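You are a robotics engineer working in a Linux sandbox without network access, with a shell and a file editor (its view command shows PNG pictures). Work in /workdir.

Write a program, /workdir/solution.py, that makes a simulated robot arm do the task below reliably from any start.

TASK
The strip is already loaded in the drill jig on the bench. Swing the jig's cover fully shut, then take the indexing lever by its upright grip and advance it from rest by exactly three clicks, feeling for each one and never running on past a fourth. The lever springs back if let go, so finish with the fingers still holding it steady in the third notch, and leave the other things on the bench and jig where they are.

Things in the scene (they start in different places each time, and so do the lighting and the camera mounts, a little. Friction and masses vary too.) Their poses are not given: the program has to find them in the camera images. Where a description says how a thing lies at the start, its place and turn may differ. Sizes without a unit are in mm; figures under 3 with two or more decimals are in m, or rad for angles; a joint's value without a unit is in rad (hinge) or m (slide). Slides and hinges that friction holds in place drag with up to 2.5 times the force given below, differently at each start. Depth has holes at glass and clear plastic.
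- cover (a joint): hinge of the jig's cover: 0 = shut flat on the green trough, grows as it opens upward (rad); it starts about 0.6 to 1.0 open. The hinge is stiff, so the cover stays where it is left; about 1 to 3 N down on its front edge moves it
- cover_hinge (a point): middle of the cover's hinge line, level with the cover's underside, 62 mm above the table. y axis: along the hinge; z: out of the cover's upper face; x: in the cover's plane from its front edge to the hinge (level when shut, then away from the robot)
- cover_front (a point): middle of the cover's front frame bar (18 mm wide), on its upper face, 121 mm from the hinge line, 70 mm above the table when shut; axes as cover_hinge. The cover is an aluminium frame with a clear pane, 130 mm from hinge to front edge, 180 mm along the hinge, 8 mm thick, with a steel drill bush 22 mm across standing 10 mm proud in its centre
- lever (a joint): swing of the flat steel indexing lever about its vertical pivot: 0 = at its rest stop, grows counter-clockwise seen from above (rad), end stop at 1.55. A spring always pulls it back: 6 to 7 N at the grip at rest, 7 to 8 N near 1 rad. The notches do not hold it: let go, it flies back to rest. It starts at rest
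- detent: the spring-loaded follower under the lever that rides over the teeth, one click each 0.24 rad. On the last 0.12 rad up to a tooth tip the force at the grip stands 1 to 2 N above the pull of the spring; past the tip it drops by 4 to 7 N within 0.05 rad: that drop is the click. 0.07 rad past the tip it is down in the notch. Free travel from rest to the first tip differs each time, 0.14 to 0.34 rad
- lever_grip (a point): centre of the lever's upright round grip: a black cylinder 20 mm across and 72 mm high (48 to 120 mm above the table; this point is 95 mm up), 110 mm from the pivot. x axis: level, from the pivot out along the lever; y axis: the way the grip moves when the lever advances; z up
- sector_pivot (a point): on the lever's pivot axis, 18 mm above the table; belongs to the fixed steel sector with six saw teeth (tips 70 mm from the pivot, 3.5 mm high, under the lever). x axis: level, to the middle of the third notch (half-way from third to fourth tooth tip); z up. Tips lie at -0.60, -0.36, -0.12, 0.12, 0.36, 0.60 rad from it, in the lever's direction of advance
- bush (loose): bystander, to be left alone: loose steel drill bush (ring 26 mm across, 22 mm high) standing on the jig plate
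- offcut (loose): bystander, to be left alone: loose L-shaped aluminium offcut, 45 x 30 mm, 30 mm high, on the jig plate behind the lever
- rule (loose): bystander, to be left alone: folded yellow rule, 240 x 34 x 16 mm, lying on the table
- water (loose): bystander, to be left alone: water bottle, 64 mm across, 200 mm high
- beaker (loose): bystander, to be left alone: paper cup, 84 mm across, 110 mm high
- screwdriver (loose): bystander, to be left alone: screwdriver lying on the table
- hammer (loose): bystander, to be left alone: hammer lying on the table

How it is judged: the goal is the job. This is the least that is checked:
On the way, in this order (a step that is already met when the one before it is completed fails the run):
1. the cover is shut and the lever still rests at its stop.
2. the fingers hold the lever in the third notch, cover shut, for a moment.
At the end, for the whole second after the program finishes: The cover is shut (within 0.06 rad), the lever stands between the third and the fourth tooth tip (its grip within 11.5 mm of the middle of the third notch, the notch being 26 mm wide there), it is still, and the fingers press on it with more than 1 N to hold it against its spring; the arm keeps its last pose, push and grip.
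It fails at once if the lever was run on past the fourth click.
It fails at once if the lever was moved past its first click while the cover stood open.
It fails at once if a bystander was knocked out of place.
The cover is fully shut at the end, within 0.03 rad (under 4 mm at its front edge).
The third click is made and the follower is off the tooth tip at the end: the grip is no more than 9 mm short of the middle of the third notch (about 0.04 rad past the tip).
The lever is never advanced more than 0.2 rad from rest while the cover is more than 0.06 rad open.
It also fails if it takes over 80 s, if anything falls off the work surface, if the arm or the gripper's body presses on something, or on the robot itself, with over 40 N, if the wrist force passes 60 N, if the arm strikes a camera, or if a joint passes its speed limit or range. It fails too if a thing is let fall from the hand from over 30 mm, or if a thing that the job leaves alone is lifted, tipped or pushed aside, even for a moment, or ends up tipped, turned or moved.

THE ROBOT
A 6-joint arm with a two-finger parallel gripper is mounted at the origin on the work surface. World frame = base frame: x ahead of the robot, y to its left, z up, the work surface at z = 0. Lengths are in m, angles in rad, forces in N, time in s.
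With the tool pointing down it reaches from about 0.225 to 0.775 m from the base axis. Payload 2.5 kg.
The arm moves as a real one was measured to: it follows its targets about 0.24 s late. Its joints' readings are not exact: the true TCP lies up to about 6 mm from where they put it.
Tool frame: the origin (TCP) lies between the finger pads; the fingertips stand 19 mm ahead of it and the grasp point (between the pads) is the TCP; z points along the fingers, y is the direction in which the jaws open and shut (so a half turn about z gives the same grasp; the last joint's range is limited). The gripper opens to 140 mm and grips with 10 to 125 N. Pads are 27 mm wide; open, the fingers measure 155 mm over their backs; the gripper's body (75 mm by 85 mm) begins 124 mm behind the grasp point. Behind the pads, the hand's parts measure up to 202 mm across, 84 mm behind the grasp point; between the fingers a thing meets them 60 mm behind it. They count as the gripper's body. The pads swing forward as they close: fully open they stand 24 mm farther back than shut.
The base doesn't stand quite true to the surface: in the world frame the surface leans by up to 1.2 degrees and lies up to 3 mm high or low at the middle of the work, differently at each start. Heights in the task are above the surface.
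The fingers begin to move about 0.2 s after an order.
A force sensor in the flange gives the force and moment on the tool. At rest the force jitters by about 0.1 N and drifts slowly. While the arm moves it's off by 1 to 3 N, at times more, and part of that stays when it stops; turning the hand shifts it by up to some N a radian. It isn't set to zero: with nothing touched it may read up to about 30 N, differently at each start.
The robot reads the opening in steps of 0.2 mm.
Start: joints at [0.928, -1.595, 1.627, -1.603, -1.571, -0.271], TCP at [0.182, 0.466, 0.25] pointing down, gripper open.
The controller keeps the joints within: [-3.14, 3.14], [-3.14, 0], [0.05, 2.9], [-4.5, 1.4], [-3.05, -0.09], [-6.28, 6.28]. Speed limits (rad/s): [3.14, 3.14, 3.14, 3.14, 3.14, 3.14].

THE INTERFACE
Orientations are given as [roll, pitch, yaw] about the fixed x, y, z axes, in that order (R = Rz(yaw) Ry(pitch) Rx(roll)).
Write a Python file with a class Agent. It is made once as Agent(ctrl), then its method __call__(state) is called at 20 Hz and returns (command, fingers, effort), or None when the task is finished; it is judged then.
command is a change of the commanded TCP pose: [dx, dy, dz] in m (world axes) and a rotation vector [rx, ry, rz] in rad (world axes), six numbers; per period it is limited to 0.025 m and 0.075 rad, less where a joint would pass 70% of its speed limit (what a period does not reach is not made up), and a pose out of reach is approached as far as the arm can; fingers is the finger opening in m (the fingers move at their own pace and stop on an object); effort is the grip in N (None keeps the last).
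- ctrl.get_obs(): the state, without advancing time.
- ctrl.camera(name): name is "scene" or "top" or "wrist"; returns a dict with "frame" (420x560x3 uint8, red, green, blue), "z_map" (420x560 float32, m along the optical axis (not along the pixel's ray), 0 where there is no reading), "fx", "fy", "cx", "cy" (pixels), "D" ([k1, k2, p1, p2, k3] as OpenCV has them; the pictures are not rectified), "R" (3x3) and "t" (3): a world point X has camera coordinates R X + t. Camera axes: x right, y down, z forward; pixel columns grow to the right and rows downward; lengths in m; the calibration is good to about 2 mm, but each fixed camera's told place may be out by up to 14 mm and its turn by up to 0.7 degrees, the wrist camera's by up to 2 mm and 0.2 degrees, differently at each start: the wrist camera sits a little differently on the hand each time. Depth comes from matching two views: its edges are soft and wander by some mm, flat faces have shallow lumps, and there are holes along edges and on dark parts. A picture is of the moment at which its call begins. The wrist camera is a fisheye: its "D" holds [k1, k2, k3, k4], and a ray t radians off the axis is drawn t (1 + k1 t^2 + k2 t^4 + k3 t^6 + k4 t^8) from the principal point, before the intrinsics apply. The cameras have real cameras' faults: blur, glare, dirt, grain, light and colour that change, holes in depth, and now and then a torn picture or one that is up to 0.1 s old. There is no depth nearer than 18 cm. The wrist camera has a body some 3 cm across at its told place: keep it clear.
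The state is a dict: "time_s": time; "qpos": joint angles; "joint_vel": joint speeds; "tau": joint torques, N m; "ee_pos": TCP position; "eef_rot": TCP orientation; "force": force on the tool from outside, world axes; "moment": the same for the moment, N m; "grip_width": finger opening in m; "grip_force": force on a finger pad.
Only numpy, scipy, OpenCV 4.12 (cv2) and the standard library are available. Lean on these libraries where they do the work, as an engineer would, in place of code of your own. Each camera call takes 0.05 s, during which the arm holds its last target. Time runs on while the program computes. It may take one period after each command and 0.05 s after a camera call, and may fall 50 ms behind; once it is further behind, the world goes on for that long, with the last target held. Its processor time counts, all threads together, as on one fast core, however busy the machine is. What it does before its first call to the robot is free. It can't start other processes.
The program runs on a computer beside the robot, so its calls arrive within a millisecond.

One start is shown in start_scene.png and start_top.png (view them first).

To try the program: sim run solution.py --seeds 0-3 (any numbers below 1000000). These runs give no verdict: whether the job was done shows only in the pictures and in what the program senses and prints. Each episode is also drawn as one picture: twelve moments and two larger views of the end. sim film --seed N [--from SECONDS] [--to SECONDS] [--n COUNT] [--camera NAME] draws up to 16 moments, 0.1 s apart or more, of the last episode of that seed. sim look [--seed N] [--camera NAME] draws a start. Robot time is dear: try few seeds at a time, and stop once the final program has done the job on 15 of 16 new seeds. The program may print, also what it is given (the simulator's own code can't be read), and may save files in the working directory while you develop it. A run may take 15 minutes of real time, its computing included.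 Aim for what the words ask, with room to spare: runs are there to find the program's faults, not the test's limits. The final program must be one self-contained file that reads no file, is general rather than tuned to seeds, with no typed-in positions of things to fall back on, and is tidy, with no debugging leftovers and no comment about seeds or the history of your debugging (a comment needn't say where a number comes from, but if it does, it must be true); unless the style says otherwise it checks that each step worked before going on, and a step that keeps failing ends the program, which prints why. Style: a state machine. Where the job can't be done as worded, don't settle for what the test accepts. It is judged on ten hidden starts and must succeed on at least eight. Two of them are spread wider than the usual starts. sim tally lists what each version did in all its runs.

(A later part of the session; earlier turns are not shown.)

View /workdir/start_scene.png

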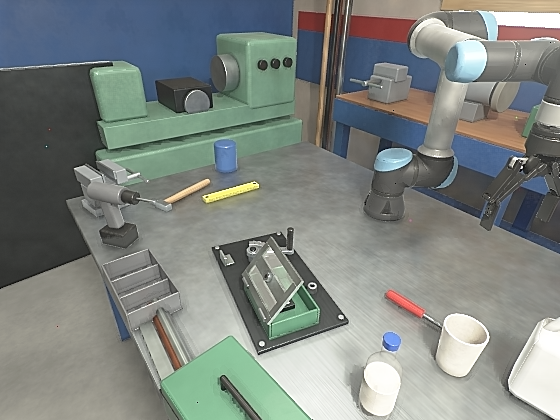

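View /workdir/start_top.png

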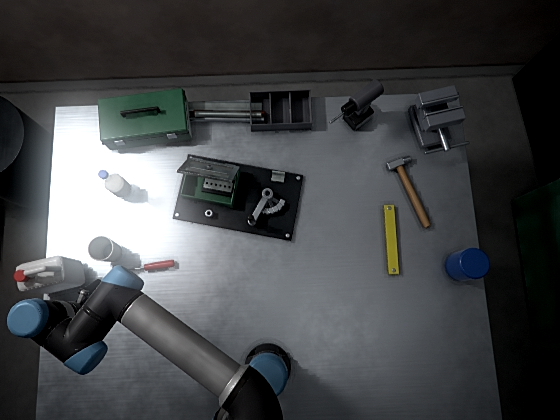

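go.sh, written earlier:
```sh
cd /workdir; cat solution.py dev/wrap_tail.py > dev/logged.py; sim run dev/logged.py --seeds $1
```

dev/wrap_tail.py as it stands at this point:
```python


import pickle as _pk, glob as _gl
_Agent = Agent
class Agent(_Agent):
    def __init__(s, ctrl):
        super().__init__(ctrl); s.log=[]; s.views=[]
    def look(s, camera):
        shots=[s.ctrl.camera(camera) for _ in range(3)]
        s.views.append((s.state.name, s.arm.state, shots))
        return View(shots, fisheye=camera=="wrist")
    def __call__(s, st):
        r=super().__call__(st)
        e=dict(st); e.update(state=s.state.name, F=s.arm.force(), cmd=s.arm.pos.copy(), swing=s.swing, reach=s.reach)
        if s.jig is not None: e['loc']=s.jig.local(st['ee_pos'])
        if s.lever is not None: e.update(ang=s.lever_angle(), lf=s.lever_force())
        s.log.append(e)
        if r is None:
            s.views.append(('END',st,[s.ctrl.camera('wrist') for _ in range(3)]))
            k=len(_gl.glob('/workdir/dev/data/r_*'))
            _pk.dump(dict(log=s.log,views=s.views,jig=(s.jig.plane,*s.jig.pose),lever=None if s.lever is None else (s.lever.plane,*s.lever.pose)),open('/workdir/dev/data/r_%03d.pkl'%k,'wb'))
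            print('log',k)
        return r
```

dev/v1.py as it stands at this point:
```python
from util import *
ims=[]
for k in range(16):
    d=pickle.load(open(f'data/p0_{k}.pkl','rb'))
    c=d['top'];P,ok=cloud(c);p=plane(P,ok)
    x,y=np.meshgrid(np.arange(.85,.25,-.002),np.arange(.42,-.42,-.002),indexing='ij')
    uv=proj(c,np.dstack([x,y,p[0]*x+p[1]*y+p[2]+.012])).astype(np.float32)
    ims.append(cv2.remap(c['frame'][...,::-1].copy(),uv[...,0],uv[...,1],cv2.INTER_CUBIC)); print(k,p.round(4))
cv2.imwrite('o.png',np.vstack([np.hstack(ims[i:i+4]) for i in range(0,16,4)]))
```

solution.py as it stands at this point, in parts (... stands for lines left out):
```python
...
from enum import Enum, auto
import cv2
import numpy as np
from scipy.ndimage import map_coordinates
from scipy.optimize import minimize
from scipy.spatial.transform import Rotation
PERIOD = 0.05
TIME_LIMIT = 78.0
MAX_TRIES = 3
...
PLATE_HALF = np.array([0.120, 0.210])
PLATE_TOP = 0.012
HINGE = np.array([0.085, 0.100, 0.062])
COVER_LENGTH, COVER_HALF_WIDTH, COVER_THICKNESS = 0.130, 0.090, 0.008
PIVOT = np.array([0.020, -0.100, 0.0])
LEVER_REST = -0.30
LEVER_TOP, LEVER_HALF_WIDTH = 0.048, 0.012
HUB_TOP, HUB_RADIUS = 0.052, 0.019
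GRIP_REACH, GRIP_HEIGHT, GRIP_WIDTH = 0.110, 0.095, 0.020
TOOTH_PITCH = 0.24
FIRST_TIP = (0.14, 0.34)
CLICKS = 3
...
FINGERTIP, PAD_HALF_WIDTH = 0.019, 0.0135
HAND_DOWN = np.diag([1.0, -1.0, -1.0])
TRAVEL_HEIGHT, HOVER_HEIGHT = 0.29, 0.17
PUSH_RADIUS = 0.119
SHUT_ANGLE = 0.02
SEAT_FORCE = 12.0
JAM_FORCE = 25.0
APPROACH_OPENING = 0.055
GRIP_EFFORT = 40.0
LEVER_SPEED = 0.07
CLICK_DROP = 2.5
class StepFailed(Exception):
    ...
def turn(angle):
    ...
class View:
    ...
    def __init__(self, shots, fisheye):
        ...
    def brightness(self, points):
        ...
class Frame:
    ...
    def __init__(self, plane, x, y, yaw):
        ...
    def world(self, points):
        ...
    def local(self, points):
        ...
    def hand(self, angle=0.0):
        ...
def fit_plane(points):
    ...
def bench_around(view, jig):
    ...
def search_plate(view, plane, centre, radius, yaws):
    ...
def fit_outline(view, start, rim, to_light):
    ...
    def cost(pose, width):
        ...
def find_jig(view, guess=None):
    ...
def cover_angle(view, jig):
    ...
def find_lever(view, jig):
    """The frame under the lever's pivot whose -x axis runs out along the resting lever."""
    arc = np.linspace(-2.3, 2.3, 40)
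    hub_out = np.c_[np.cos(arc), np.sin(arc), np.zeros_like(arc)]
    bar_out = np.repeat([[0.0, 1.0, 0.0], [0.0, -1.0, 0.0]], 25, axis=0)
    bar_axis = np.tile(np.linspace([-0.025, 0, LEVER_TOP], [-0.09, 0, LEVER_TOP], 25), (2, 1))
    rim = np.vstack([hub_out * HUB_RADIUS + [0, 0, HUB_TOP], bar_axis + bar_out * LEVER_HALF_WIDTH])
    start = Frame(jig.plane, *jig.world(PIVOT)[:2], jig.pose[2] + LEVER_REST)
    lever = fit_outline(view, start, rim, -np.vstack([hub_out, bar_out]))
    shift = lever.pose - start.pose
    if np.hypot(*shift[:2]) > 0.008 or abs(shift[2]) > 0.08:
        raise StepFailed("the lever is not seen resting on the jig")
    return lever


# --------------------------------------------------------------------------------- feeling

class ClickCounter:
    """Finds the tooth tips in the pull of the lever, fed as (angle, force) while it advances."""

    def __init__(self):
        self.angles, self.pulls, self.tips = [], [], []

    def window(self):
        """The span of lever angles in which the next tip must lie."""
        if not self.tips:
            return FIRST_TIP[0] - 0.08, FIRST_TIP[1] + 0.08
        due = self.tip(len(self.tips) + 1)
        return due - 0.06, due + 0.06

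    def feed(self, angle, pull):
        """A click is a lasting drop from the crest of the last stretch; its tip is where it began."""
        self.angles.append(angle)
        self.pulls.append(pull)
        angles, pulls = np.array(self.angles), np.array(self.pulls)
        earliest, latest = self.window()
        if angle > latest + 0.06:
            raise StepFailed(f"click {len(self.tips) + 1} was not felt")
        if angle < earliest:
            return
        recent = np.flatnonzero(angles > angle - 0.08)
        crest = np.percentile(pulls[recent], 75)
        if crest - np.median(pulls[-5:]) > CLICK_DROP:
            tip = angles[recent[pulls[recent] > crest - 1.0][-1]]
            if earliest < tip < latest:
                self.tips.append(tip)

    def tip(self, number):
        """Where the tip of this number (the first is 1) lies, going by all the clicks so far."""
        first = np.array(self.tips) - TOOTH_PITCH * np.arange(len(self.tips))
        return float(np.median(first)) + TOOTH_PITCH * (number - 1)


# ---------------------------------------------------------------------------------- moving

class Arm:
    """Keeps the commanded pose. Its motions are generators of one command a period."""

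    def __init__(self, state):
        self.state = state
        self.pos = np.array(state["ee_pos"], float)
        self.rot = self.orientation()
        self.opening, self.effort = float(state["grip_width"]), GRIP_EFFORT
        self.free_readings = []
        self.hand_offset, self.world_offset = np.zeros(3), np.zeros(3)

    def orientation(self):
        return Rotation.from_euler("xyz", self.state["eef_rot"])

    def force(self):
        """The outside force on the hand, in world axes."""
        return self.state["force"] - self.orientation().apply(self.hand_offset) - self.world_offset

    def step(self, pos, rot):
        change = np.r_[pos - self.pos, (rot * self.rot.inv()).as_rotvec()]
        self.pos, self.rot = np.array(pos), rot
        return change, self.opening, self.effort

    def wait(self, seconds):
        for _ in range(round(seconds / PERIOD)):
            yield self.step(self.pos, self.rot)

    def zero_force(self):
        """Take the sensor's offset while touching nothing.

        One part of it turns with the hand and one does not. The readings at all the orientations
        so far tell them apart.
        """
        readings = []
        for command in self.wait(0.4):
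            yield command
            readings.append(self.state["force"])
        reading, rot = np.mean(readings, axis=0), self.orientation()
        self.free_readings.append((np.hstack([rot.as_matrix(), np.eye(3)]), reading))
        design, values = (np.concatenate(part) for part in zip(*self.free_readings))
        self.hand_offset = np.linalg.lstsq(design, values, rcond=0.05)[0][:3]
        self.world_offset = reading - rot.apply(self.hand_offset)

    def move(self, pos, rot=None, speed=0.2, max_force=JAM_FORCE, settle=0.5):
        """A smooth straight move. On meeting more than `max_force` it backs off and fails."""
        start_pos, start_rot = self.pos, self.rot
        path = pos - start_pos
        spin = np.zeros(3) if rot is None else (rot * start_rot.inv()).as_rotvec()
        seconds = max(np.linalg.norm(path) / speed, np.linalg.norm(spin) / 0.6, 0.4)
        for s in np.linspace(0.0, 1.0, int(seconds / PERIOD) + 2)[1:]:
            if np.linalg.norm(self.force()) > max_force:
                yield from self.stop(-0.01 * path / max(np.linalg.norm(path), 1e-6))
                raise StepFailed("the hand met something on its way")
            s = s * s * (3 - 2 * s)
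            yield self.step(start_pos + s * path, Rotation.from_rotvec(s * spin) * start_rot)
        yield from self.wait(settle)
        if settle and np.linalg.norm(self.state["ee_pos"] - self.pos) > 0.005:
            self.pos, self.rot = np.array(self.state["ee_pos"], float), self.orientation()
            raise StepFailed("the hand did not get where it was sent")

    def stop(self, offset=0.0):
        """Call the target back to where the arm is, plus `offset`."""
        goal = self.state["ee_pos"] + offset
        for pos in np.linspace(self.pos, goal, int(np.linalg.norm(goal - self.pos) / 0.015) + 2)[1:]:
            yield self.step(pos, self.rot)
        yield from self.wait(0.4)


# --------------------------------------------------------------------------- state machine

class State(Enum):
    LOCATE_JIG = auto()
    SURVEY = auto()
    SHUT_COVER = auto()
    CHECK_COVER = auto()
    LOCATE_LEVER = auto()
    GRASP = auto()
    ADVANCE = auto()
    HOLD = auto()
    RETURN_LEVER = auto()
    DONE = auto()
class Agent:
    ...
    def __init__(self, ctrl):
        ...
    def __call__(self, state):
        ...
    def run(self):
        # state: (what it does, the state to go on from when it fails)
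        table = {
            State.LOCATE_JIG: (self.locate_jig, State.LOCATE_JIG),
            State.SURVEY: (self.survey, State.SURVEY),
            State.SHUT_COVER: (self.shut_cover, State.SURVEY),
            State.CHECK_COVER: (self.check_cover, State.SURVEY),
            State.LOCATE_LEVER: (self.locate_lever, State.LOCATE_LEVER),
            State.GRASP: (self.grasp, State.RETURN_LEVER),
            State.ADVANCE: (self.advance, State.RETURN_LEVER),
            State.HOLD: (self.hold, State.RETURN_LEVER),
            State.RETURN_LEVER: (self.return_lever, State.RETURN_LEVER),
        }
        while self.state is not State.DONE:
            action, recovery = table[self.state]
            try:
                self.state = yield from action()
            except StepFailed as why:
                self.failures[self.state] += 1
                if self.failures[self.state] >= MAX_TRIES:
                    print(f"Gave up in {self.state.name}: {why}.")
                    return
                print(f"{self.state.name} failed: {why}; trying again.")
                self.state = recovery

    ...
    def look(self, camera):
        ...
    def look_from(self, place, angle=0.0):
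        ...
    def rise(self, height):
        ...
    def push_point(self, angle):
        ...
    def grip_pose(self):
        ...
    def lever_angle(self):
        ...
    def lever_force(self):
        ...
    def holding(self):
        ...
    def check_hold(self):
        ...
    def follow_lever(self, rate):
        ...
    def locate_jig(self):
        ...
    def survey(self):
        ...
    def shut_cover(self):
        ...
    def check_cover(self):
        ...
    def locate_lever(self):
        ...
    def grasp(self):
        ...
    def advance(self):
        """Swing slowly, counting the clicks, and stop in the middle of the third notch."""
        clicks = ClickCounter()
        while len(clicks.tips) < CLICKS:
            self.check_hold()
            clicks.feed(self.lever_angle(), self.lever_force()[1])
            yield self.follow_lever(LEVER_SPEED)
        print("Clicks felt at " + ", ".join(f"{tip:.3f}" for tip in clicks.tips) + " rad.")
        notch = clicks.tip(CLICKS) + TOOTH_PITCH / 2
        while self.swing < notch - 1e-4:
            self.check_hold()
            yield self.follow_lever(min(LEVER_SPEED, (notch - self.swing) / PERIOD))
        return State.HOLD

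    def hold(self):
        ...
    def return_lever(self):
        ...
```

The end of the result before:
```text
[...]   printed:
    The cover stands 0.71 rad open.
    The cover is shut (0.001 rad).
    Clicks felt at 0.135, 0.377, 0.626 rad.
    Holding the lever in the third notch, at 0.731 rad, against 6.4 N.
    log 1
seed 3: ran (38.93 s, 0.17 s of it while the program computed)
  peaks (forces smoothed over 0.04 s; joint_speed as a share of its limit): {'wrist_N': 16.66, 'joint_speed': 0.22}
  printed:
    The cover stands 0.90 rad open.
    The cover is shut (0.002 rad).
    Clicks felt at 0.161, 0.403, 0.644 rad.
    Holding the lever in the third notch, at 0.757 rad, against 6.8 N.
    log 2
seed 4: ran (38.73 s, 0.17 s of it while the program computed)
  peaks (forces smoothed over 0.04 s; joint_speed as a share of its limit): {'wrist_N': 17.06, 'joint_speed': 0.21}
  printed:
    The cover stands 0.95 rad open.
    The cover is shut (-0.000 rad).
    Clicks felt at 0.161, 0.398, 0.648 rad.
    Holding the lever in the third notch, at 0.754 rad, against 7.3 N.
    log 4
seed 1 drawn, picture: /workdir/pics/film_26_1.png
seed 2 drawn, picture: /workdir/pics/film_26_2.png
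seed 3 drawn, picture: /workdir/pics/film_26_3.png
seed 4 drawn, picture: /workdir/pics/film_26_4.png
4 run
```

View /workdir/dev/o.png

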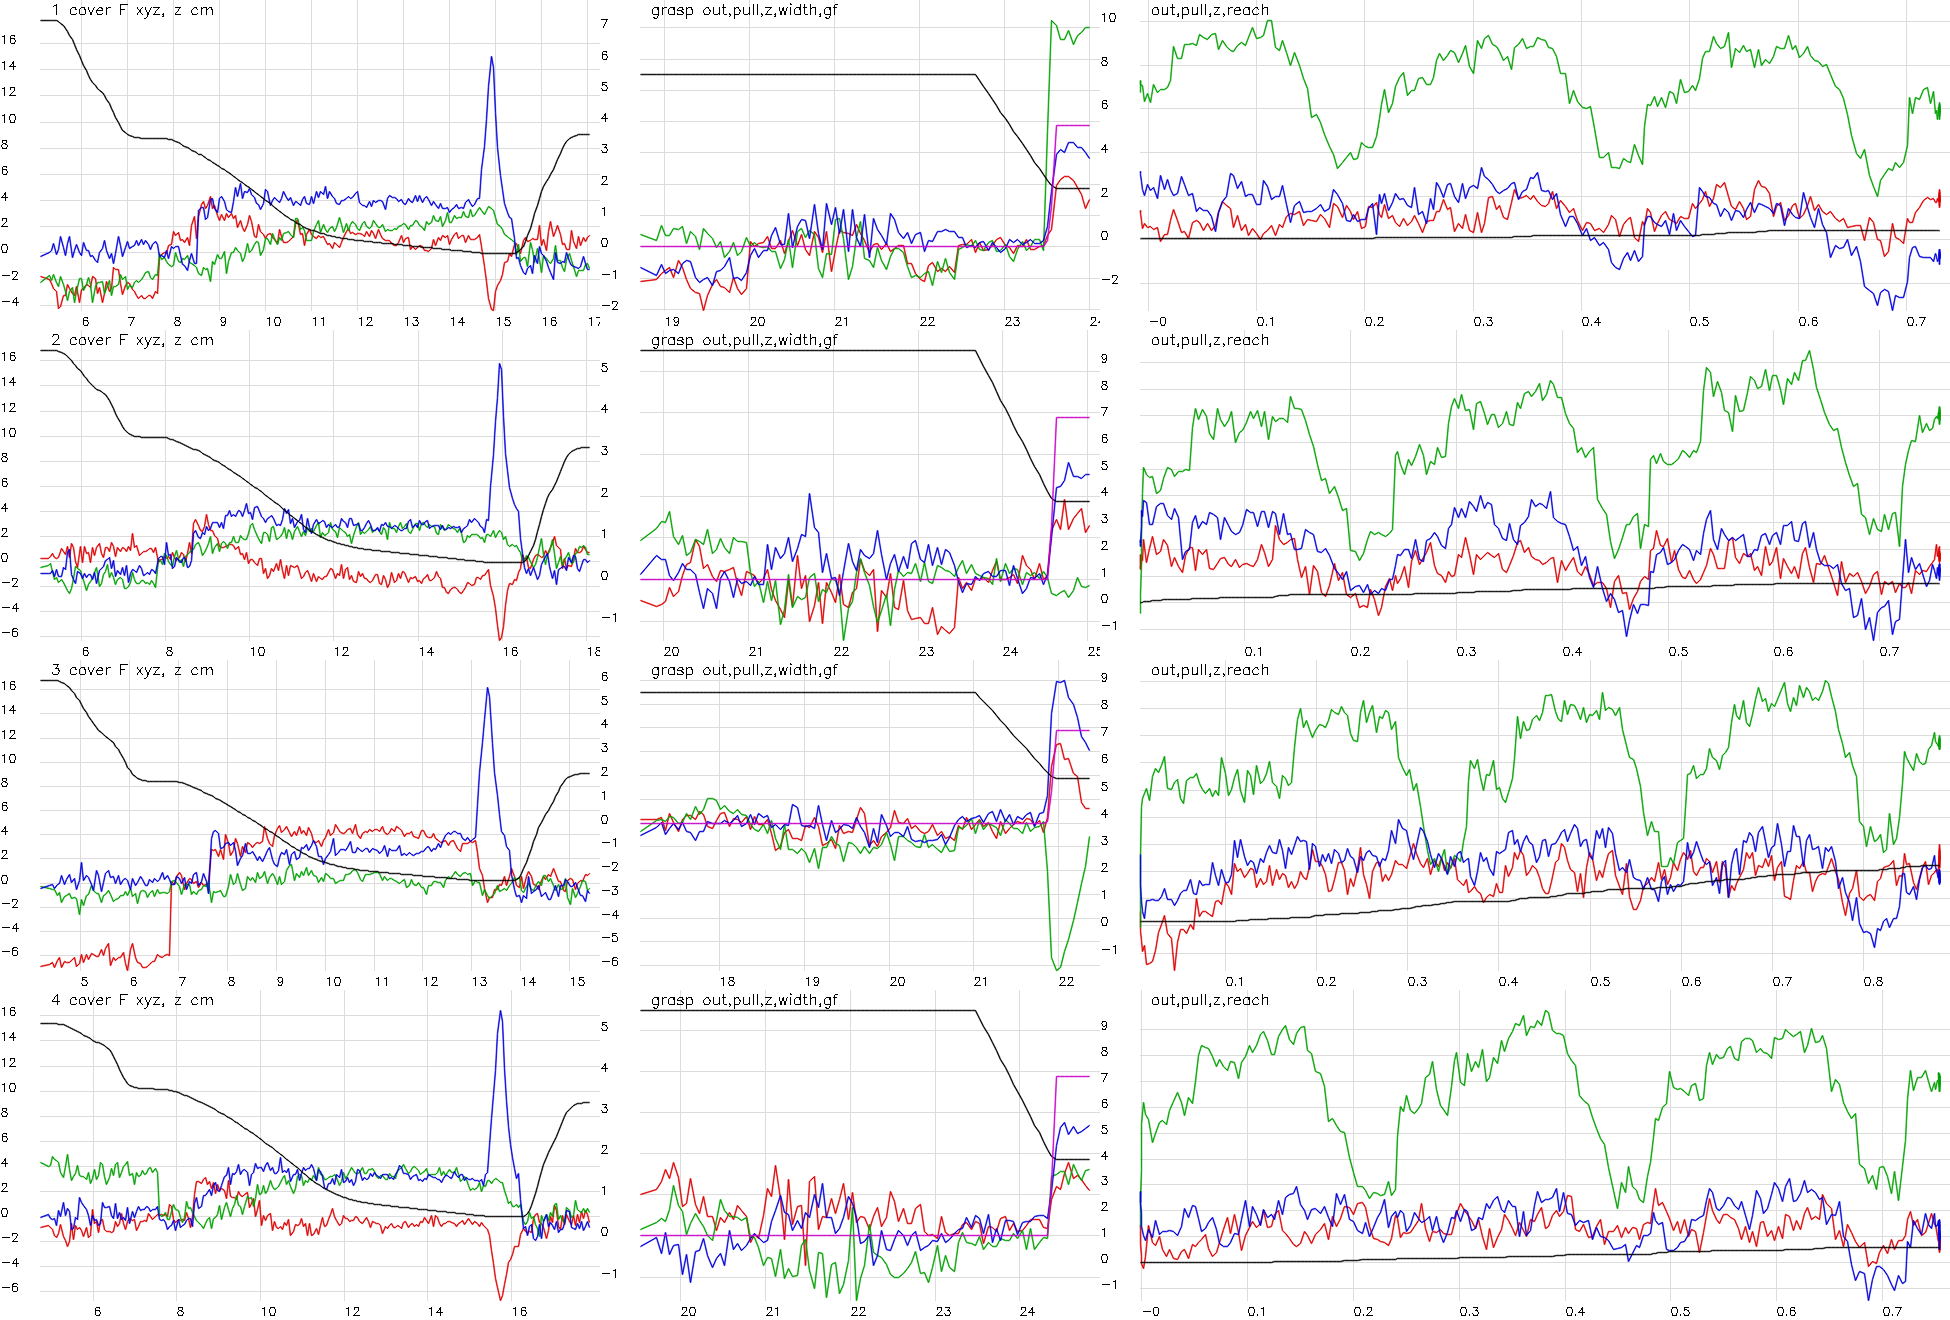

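```bash
cd /workdir/dev; sed -i "s|            s.views.append(('END',st,\[s.ctrl.camera('wrist') for _ in range(3)\]))|&\n            s.views.append(('ENDTOP',st,[s.ctrl.camera('top') for _ in range(3)])); s.views.append(('ENDSC',st,[s.ctrl.camera('scene')]))|" wrap_tail.py
cat > chk.py <<'E'
import sys; sys.path.insert(0,'..')
from solution import *
import solution as S, pickle
def check(k):
    D=pickle.load(open('data/r_%03d.pkl'%k,'rb'));Lv=Frame(*D['lever']);J=Frame(*D['jig'])
    V=View([v for v in D['views'] if v[0] in('LOCATE_LEVER','FIND_LEVER')][-1][2],True);E=View([v for v in D['views'] if v[0]=='END'][0][2],True)
    a=np.arange(-.1,1.9,.004);r=np.arange(.085,.04,-.0003)
    A,R=np.meshgrid(a,r);pol=lambda V,F,z:V.brightness(F.world(np.dstack([-R*np.cos(A),-R*np.sin(A),A*0+z])))
    im=pol(V,Lv,.024)
    # far end of the sector
    band=im[(r>.05)&(r<.064)].mean(0);g=-np.gradient(cv2.GaussianBlur(band[None],(0,0),2)[0]);g[a<1.35]=0;end=a[g.argmax()]
    # lever in the end picture, searched over all angles
    ang=np.arange(.3,1.4,.005);xs=np.linspace(-.025,-.045,10)
    def sc(t):
        P=lambda y:Lv.world(np.c_[xs,xs*0+y,xs*0+.048]@turn(t).T)
        return sum(E.brightness(P(s*.009)).mean()-E.brightness(P(s*.015)).mean() for s in(1,-1))
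    t0=ang[np.argmax([sc(t) for t in ang])]
    arc = np.linspace(-2.3, 2.3, 40);hub_out = np.c_[np.cos(arc), np.sin(arc), 0*arc]
    bo=np.repeat([[0,1.,0],[0,-1.,0]],25,0);ba=np.tile(np.linspace([-.025,0,.048],[-.09,0,.048],25),(2,1))
    F=fit_outline(E,Frame(Lv.plane,*Lv.pose[:2],Lv.pose[2]+t0),np.vstack([hub_out*.019+[0,0,.052],ba+bo*.012]),-np.vstack([hub_out,bo]))
    t=F.pose[2]-Lv.pose[2]
    c=ClickCounter()
    adv=[e for e in D['log'] if e['state']=='ADVANCE'];i0=max([0]+[i for i in range(1,len(adv)) if adv[i]['time_s']-adv[i-1]['time_s']>1]);adv=adv[i0:]
    for e in adv:
        if len(c.tips)<3:c.feed(e['ang'],e['lf'][1])
    an=np.array(c.angles+[e['ang'] for e in adv[len(c.angles):]]);pu=np.array([e['lf'][1] for e in adv])
    drops=[np.median(pu[(an>t_-.05)&(an<t_-.005)])-np.median(pu[(an>t_+.04)&(an<t_+.065)]) for t_ in c.tips]
    mid=end-END_OFF
    print('%3d jig %s seen tip1 %.3f felt %.3f | lever seen %.3f tcp %.3f | off mid-notch %+.1f mm | cover %.3f | drops %s | piv-model %s'%(k,J.pose.round(2),mid-.6,c.tip(1),t,D['log'][-1]['ang'],(t-mid)*110,cover_angle(E,Frame(bench_around(E,J),*J.pose)),np.round(drops,1),((J.local(Lv.origin)-PIVOT)[:2]*1000).round(1)))
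    im=cv2.cvtColor(cv2.normalize(im,None,0,255,cv2.NORM_MINMAX).astype(np.uint8),cv2.COLOR_GRAY2BGR);X=lambda v:int((v+.1)/.004)
    for i in range(1,7): cv2.line(im,(X(c.tip(i)),0),(X(c.tip(i)),35),(0,255,0))
    cv2.line(im,(X(t),0),(X(t),150),(0,0,255));cv2.line(im,(X(end),100),(X(end),150),(255,255,0));cv2.putText(im,str(k),(3,14),0,.5,(0,255,255))
    return im
END_OFF=.78
ims=[check(int(k)) for k in sys.argv[1:]]
while len(ims)%3: ims.append(ims[0]*0)
cv2.imwrite('o.png',np.vstack([np.hstack(ims[i:i+3]) for i in range(0,len(ims),3)]))
E
python3 chk.py 0 1 2 3 4
```

View /workdir/dev/o.png

```text
  0 jig [ 0.55 -0.08 -0.25] seen tip1 0.360 felt 0.283 | lever seen 0.874 tcp 0.878 | off mid-notch -9.5 mm | cover 0.001 | drops [5.9 5.3 5.5] | piv-model [-0.3  0.6]
  1 jig [ 0.61 -0.09 -0.22] seen tip1 0.228 felt 0.137 | lever seen 0.723 tcp 0.731 | off mid-notch -11.6 mm | cover 0.003 | drops [5.4 5.3 5.7] | piv-model [-0.6  0.5]
  2 jig [ 0.62 -0.08  0.06] seen tip1 0.248 felt 0.163 | lever seen 0.765 tcp 0.757 | off mid-notch -9.2 mm | cover 0.003 | drops [4.8 5.4 5.7] | piv-model [-0.1  0.9]
  3 jig [ 0.52  0.17 -0.12] seen tip1 0.372 felt 0.289 | lever seen 0.880 tcp 0.884 | off mid-notch -10.1 mm | cover 0.001 | drops [5.2 5.6 5.3] | piv-model [1.4 1.1]
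  4 jig [ 0.61 -0.03 -0.22] seen tip1 0.260 felt 0.161 | lever seen 0.746 tcp 0.754 | off mid-notch -12.5 mm | cover 0.003 | drops [6.1 6.2 5.3] | piv-model [-0.9  0.3]
```

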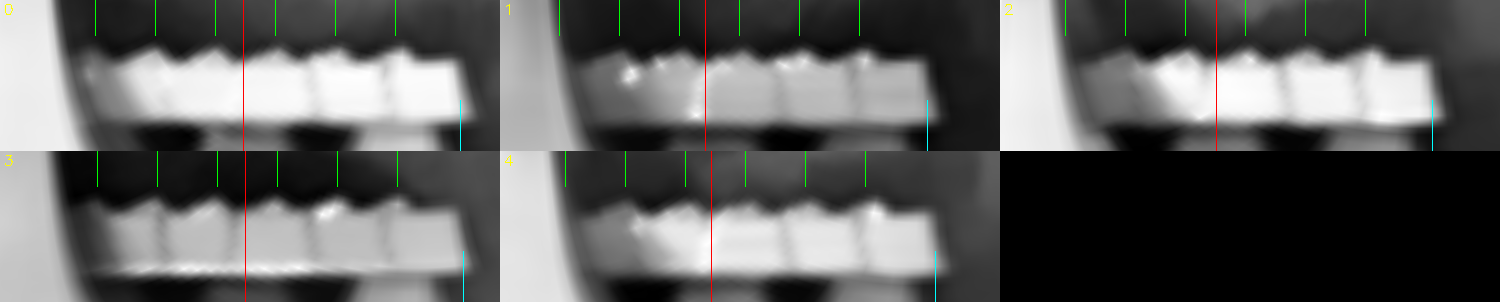

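```bash
cd /workdir; python3 - <<'E'
s=open('solution.py').read()
i=s.index('    def feed(self');j=s.index('    def tip(self')
s=s[:i]+'''    def feed(self, angle, pull):
        """A click is a lasting drop from the crest of the last stretch; the tip lies on its slope."""
        self.angles.append(angle)
        self.pulls.append(pull)
        earliest, latest = self.window()
        if angle > latest:
            raise StepFailed(f"click {len(self.tips) + 1} was not felt")
        if angle > earliest:
            crest = np.percentile(np.array(self.pulls)[np.array(self.angles) > angle - 0.08], 75)
            if crest - np.median(self.pulls[-5:]) > CLICK_DROP:
                self.tips.append(float(np.median(self.angles[-5:])))

'''+s[j:]
s=s.replace('''"""The span of lever angles in which the next tip must lie."""''','''"""The span of lever angles in which the next click must come."""''')
s=s.replace('return FIRST_TIP[0] - 0.08, FIRST_TIP[1] + 0.08','return FIRST_TIP[0] - 0.07, FIRST_TIP[1] + 0.09').replace('return due - 0.06, due + 0.06','return due - 0.05, due + 0.08')
open('solution.py','w').write(s)
E
sed -i 's/END_OFF=.78/END_OFF=.843/' dev/chk.py; cd dev; python3 chk.py 0 1 2 3 4; cd ..; bash dev/go.sh 8-11
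```

```text
  0 jig [ 0.55 -0.08 -0.25] seen tip1 0.297 felt 0.302 | lever seen 0.874 tcp 0.878 | off mid-notch -2.5 mm | cover 0.001 | drops [4.7 4.8 4.9] | piv-model [-0.3  0.6]
  1 jig [ 0.61 -0.09 -0.22] seen tip1 0.165 felt 0.153 | lever seen 0.723 tcp 0.731 | off mid-notch -4.6 mm | cover 0.003 | drops [4.4 5.2 4.2] | piv-model [-0.6  0.5]
  2 jig [ 0.62 -0.08  0.06] seen tip1 0.185 felt 0.184 | lever seen 0.765 tcp 0.757 | off mid-notch -2.2 mm | cover 0.003 | drops [4.3 1.6 4.9] | piv-model [-0.1  0.9]
  3 jig [ 0.52  0.17 -0.12] seen tip1 0.309 felt 0.308 | lever seen 0.880 tcp 0.884 | off mid-notch -3.2 mm | cover 0.001 | drops [4.7 2.7 3.7] | piv-model [1.4 1.1]
  4 jig [ 0.61 -0.03 -0.22] seen tip1 0.197 felt 0.176 | lever seen 0.746 tcp 0.754 | off mid-notch -5.6 mm | cover 0.003 | drops [6.  6.2 4.9] | piv-model [-0.9  0.3]
seed 8: ran (37.41 s, 0.16 s of it while the program computed)
  peaks (forces smoothed over 0.04 s; joint_speed as a share of its limit): {'wrist_N': 17.12, 'joint_speed': 0.19}
  printed:
    The cover stands 0.64 rad open.
    The cover is shut (0.000 rad).
    Clicks felt at 0.220, 0.469, 0.699 rad.
    Holding the lever in the third notch, at 0.814 rad, against 6.2 N.
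    log 6
seed 9: ran (39.78 s, 0.12 s of it while the program computed)
  peaks (forces smoothed over 0.04 s; joint_speed as a share of its limit): {'wrist_N': 16.17, 'joint_speed': 0.21}
  printed:
    The cover stands 0.62 rad open.
    The cover is shut (0.000 rad).
    Clicks felt at 0.330, 0.567, 0.808 rad.
    Holding the lever in the third notch, at 0.918 rad, against 8.3 N.
    log 7
seed 10: ran (40.8 s, 0.15 s of it while the program computed)
  peaks (forces smoothed over 0.04 s; joint_speed as a share of its limit): {'wrist_N': 16.87, 'joint_speed': 0.22}
  printed:
    The cover stands 0.77 rad open.
    The cover is shut (0.001 rad).
    Clicks felt at 0.330, 0.575, 0.820 rad.
    Holding the lever in the third notch, at 0.930 rad, against 7.5 N.
    log 8
seed 11: ran (38.87 s, 0.17 s of it while the program computed)
  peaks (forces smoothed over 0.04 s; joint_speed as a share of its limit): {'wrist_N': 13.27, 'joint_speed': 0.18}
  printed:
    The cover stands 0.98 rad open.
    The cover is shut (-0.001 rad).
    Clicks felt at 0.174, 0.419, 0.668 rad.
    Holding the lever in the third notch, at 0.774 rad, against 4.8 N.
    log 5
seed 8 drawn, picture: /workdir/pics/film_30_8.png
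seed 9 drawn, picture: /workdir/pics/film_30_9.png
seed 10 drawn, picture: /workdir/pics/film_30_10.png
seed 11 drawn, picture: /workdir/pics/film_30_11.png
4 run
```

```bash
cd /workdir/dev; sed -i 's/(an>t_-.05)&(an<t_-.005)/(an>t_-.075)\&(an<t_-.03)/; s/(an>t_+.04)&(an<t_+.065)/(an>t_+.018)\&(an<t_+.042)/' chk.py; python3 chk.py 5 6 7 8; cp o.png o2.png; python3 plot.py 5 6 7 8
```

View /workdir/dev/o2.png

View /workdir/dev/o.png

```text
  5 jig [ 0.54  0.1  -0.25] seen tip1 0.197 felt 0.179 | lever seen 0.767 tcp 0.774 | off mid-notch -3.3 mm | cover 0.003 | drops [5.9 5.6 4.9] | piv-model [-0.4  0.4]
  6 jig [0.57 0.18 0.17] seen tip1 0.237 felt 0.220 | lever seen 0.800 tcp 0.814 | off mid-notch -4.0 mm | cover 0.001 | drops [4.9 5.7 4.4] | piv-model [-0.  -0.2]
  7 jig [ 0.63 -0.03  0.17] seen tip1 0.345 felt 0.328 | lever seen 0.926 tcp 0.918 | off mid-notch -2.1 mm | cover 0.003 | drops [5.3 5.2 5.4] | piv-model [0.1 1.1]
  8 jig [ 0.61 -0.08 -0.18] seen tip1 0.321 felt 0.335 | lever seen 0.903 tcp 0.930 | off mid-notch -1.9 mm | cover 0.003 | drops [5.2 5.  5.4] | piv-model [0. 3.]
```

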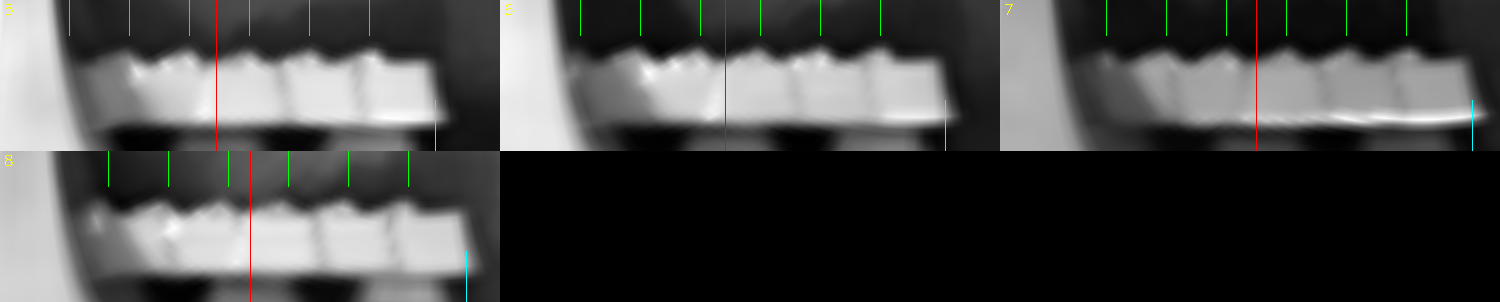

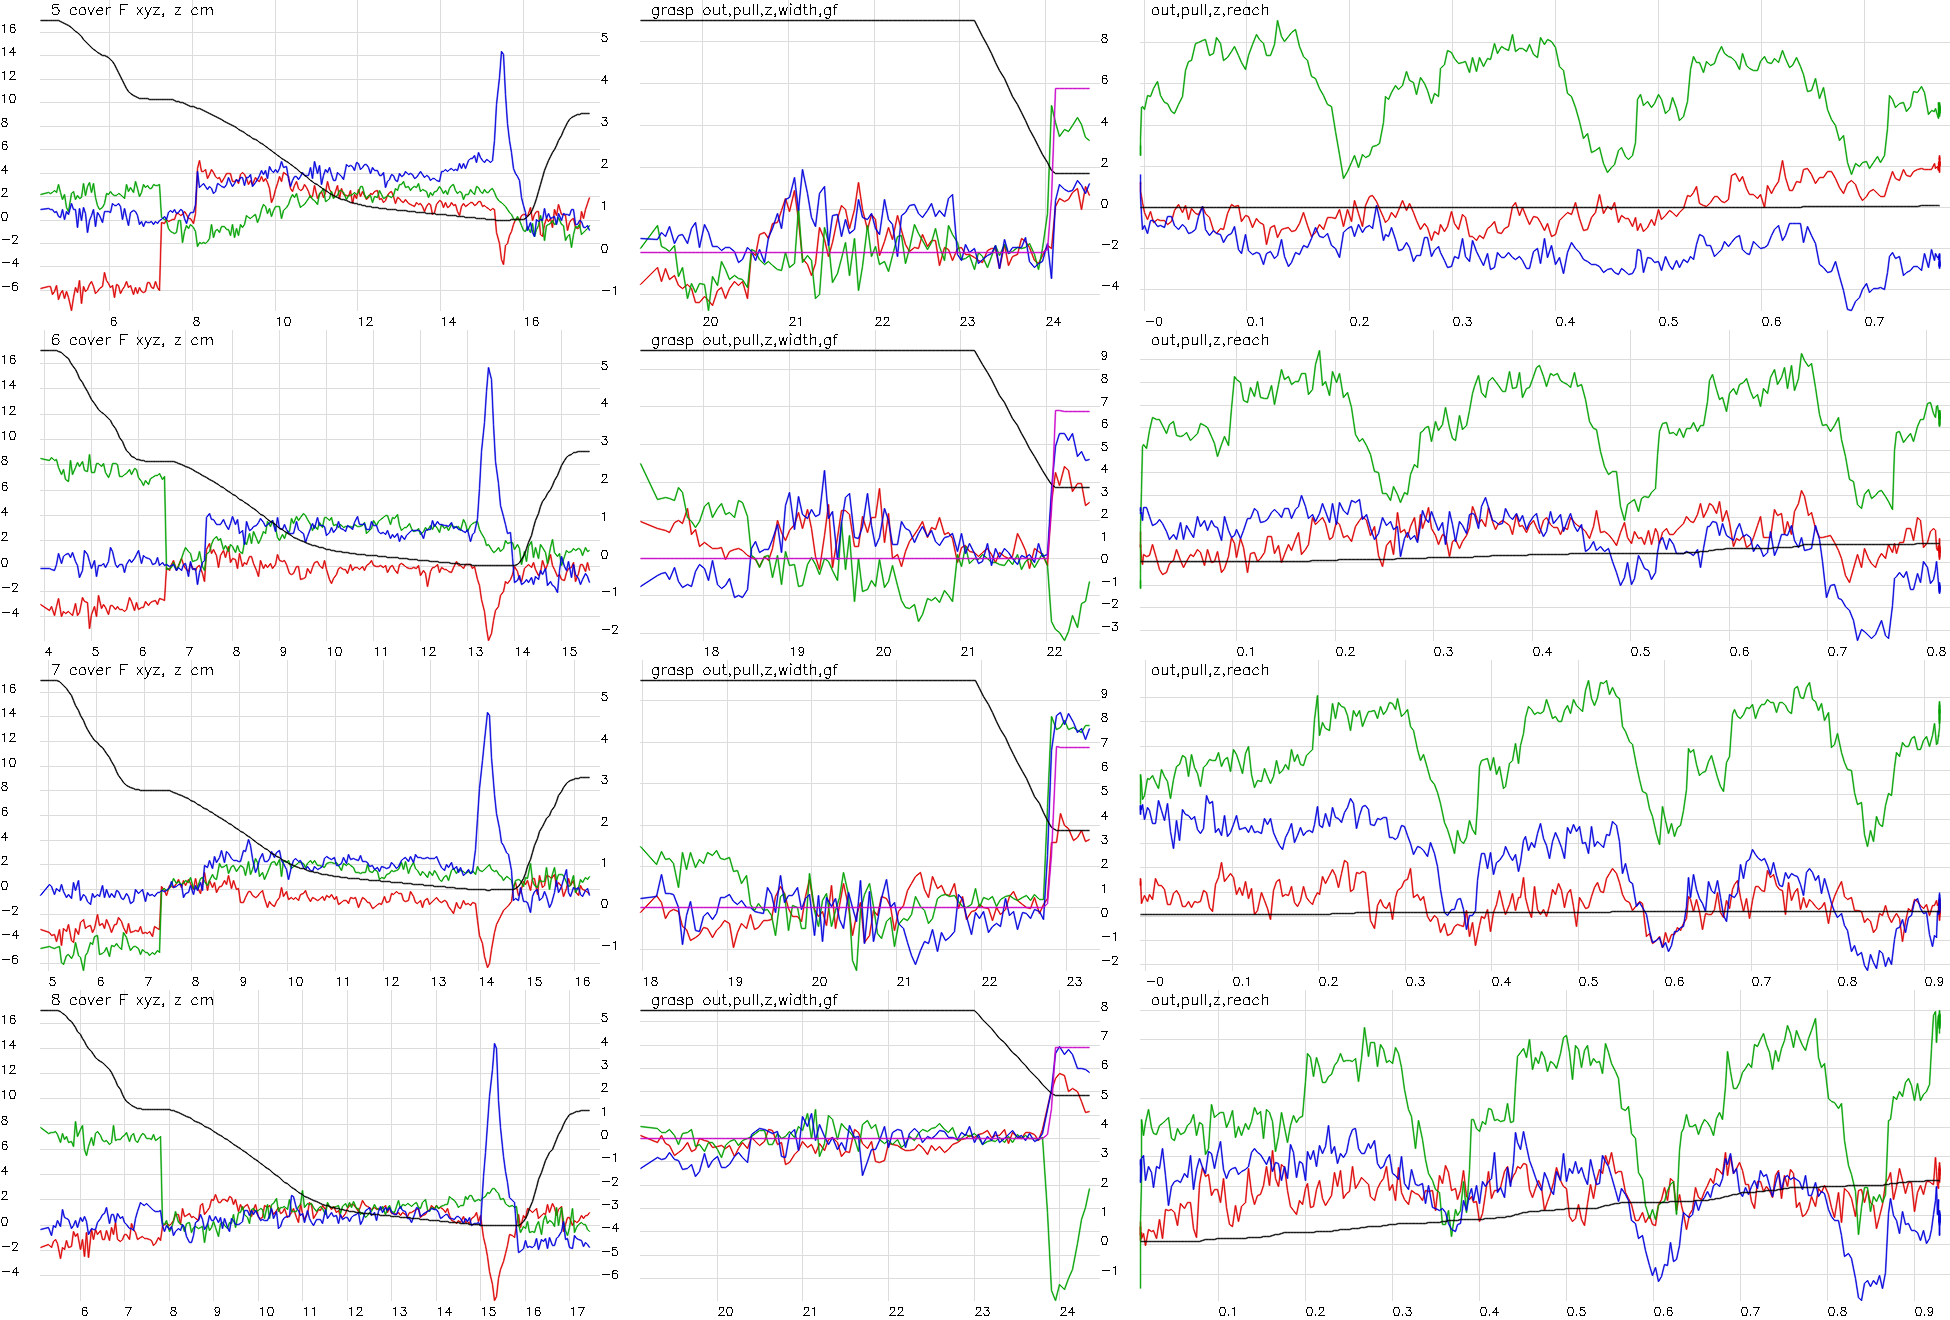

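```bash
cd /workdir; python3 - <<'E'
s=open('solution.py').read()
a='''        while self.swing < notch - 1e-4:
            self.check_hold()
            yield self.follow_lever(min(LEVER_SPEED, (notch - self.swing) / PERIOD))
'''
b='''        while self.lever_angle() < notch - 0.003:
            self.check_hold()
            if self.swing > notch + 0.04:
                raise StepFailed("the lever does not follow into the notch")
            yield self.follow_lever(np.clip(1.5 * (notch - self.lever_angle()), 0.015, LEVER_SPEED))
'''
assert a in s
open('solution.py','w').write(s.replace(a,b))
E
cat > dev/fault_tail.py <<'E'

_A2=Agent
class Agent(_A2):
    # faults: the first cover push stops early; the third click of the first sweep is hidden
    def shut_cover(s):
        if s.failures[State.CHECK_COVER]==0:
            for c in super().shut_cover():
                yield c
                if s.jig.local(s.arm.pos)[2]<.097: break
            return State.CHECK_COVER
        return (yield from super().shut_cover())
    def lever_force(s):
        o,p=super().lever_force()
        if s.state is State.ADVANCE and s.failures[State.ADVANCE]==0 and s.lever_angle()>.56: p=8.
        return o,p
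E
cat solution.py dev/wrap_tail.py dev/fault_tail.py > dev/faulty.py; sim run dev/faulty.py --seeds 5-5
cd dev; python3 plot.py 9; cat > v9.py <<'E'
import sys; sys.path.insert(0,'..')
from solution import *
import solution as S, pickle
Q=np.load('q0.npy');rng=np.random.default_rng(0);bad=0;n=0
for k in range(16):
  d=pickle.load(open(f'data/p0_{k}.pkl','rb'))
  for cam in('top','scene'):
    for i in range(4):
        c=dict(d[cam]);tgt=np.array([rng.uniform(.38,.74),rng.uniform(-.3,.3),rng.uniform(-.7,.7)])
        Rw=turn(tgt[2]-Q[k][2]);tw=np.r_[tgt[:2],0]-Rw@np.r_[Q[k][:2],0]
        c['R']=c['R']@Rw.T;c['t']=c['t']-c['R']@tw;n+=1
        try:
            e=find_jig(View([c],False)).pose-tgt
            if np.hypot(*e[:2])>.04 or abs(e[2])>.05: print(k,cam,tgt.round(2),e.round(3));bad+=1
        except StepFailed as w: print(k,cam,w);bad+=1
print(bad,n)
E
python3 v9.py
```

View /workdir/dev/o.png

```text
seed 5: ran (68.02 s, 0.12 s of it while the program computed)
  peaks (forces smoothed over 0.04 s; joint_speed as a share of its limit): {'wrist_N': 16.31, 'joint_speed': 0.22}
  printed:
    The cover stands 0.62 rad open.
    CHECK_COVER failed: the cover is still 0.067 rad open; trying again.
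    The cover stands 0.07 rad open.
    The cover is shut (-0.001 rad).
    ADVANCE failed: click 3 was not felt; trying again.
    Clicks felt at 0.156, 0.389, 0.622 rad.
    Holding the lever in the third notch, at 0.750 rad, against 9.4 N.
    log 9
seed 5 drawn, picture: /workdir/pics/film_31_5.png
1 run
0 128
```

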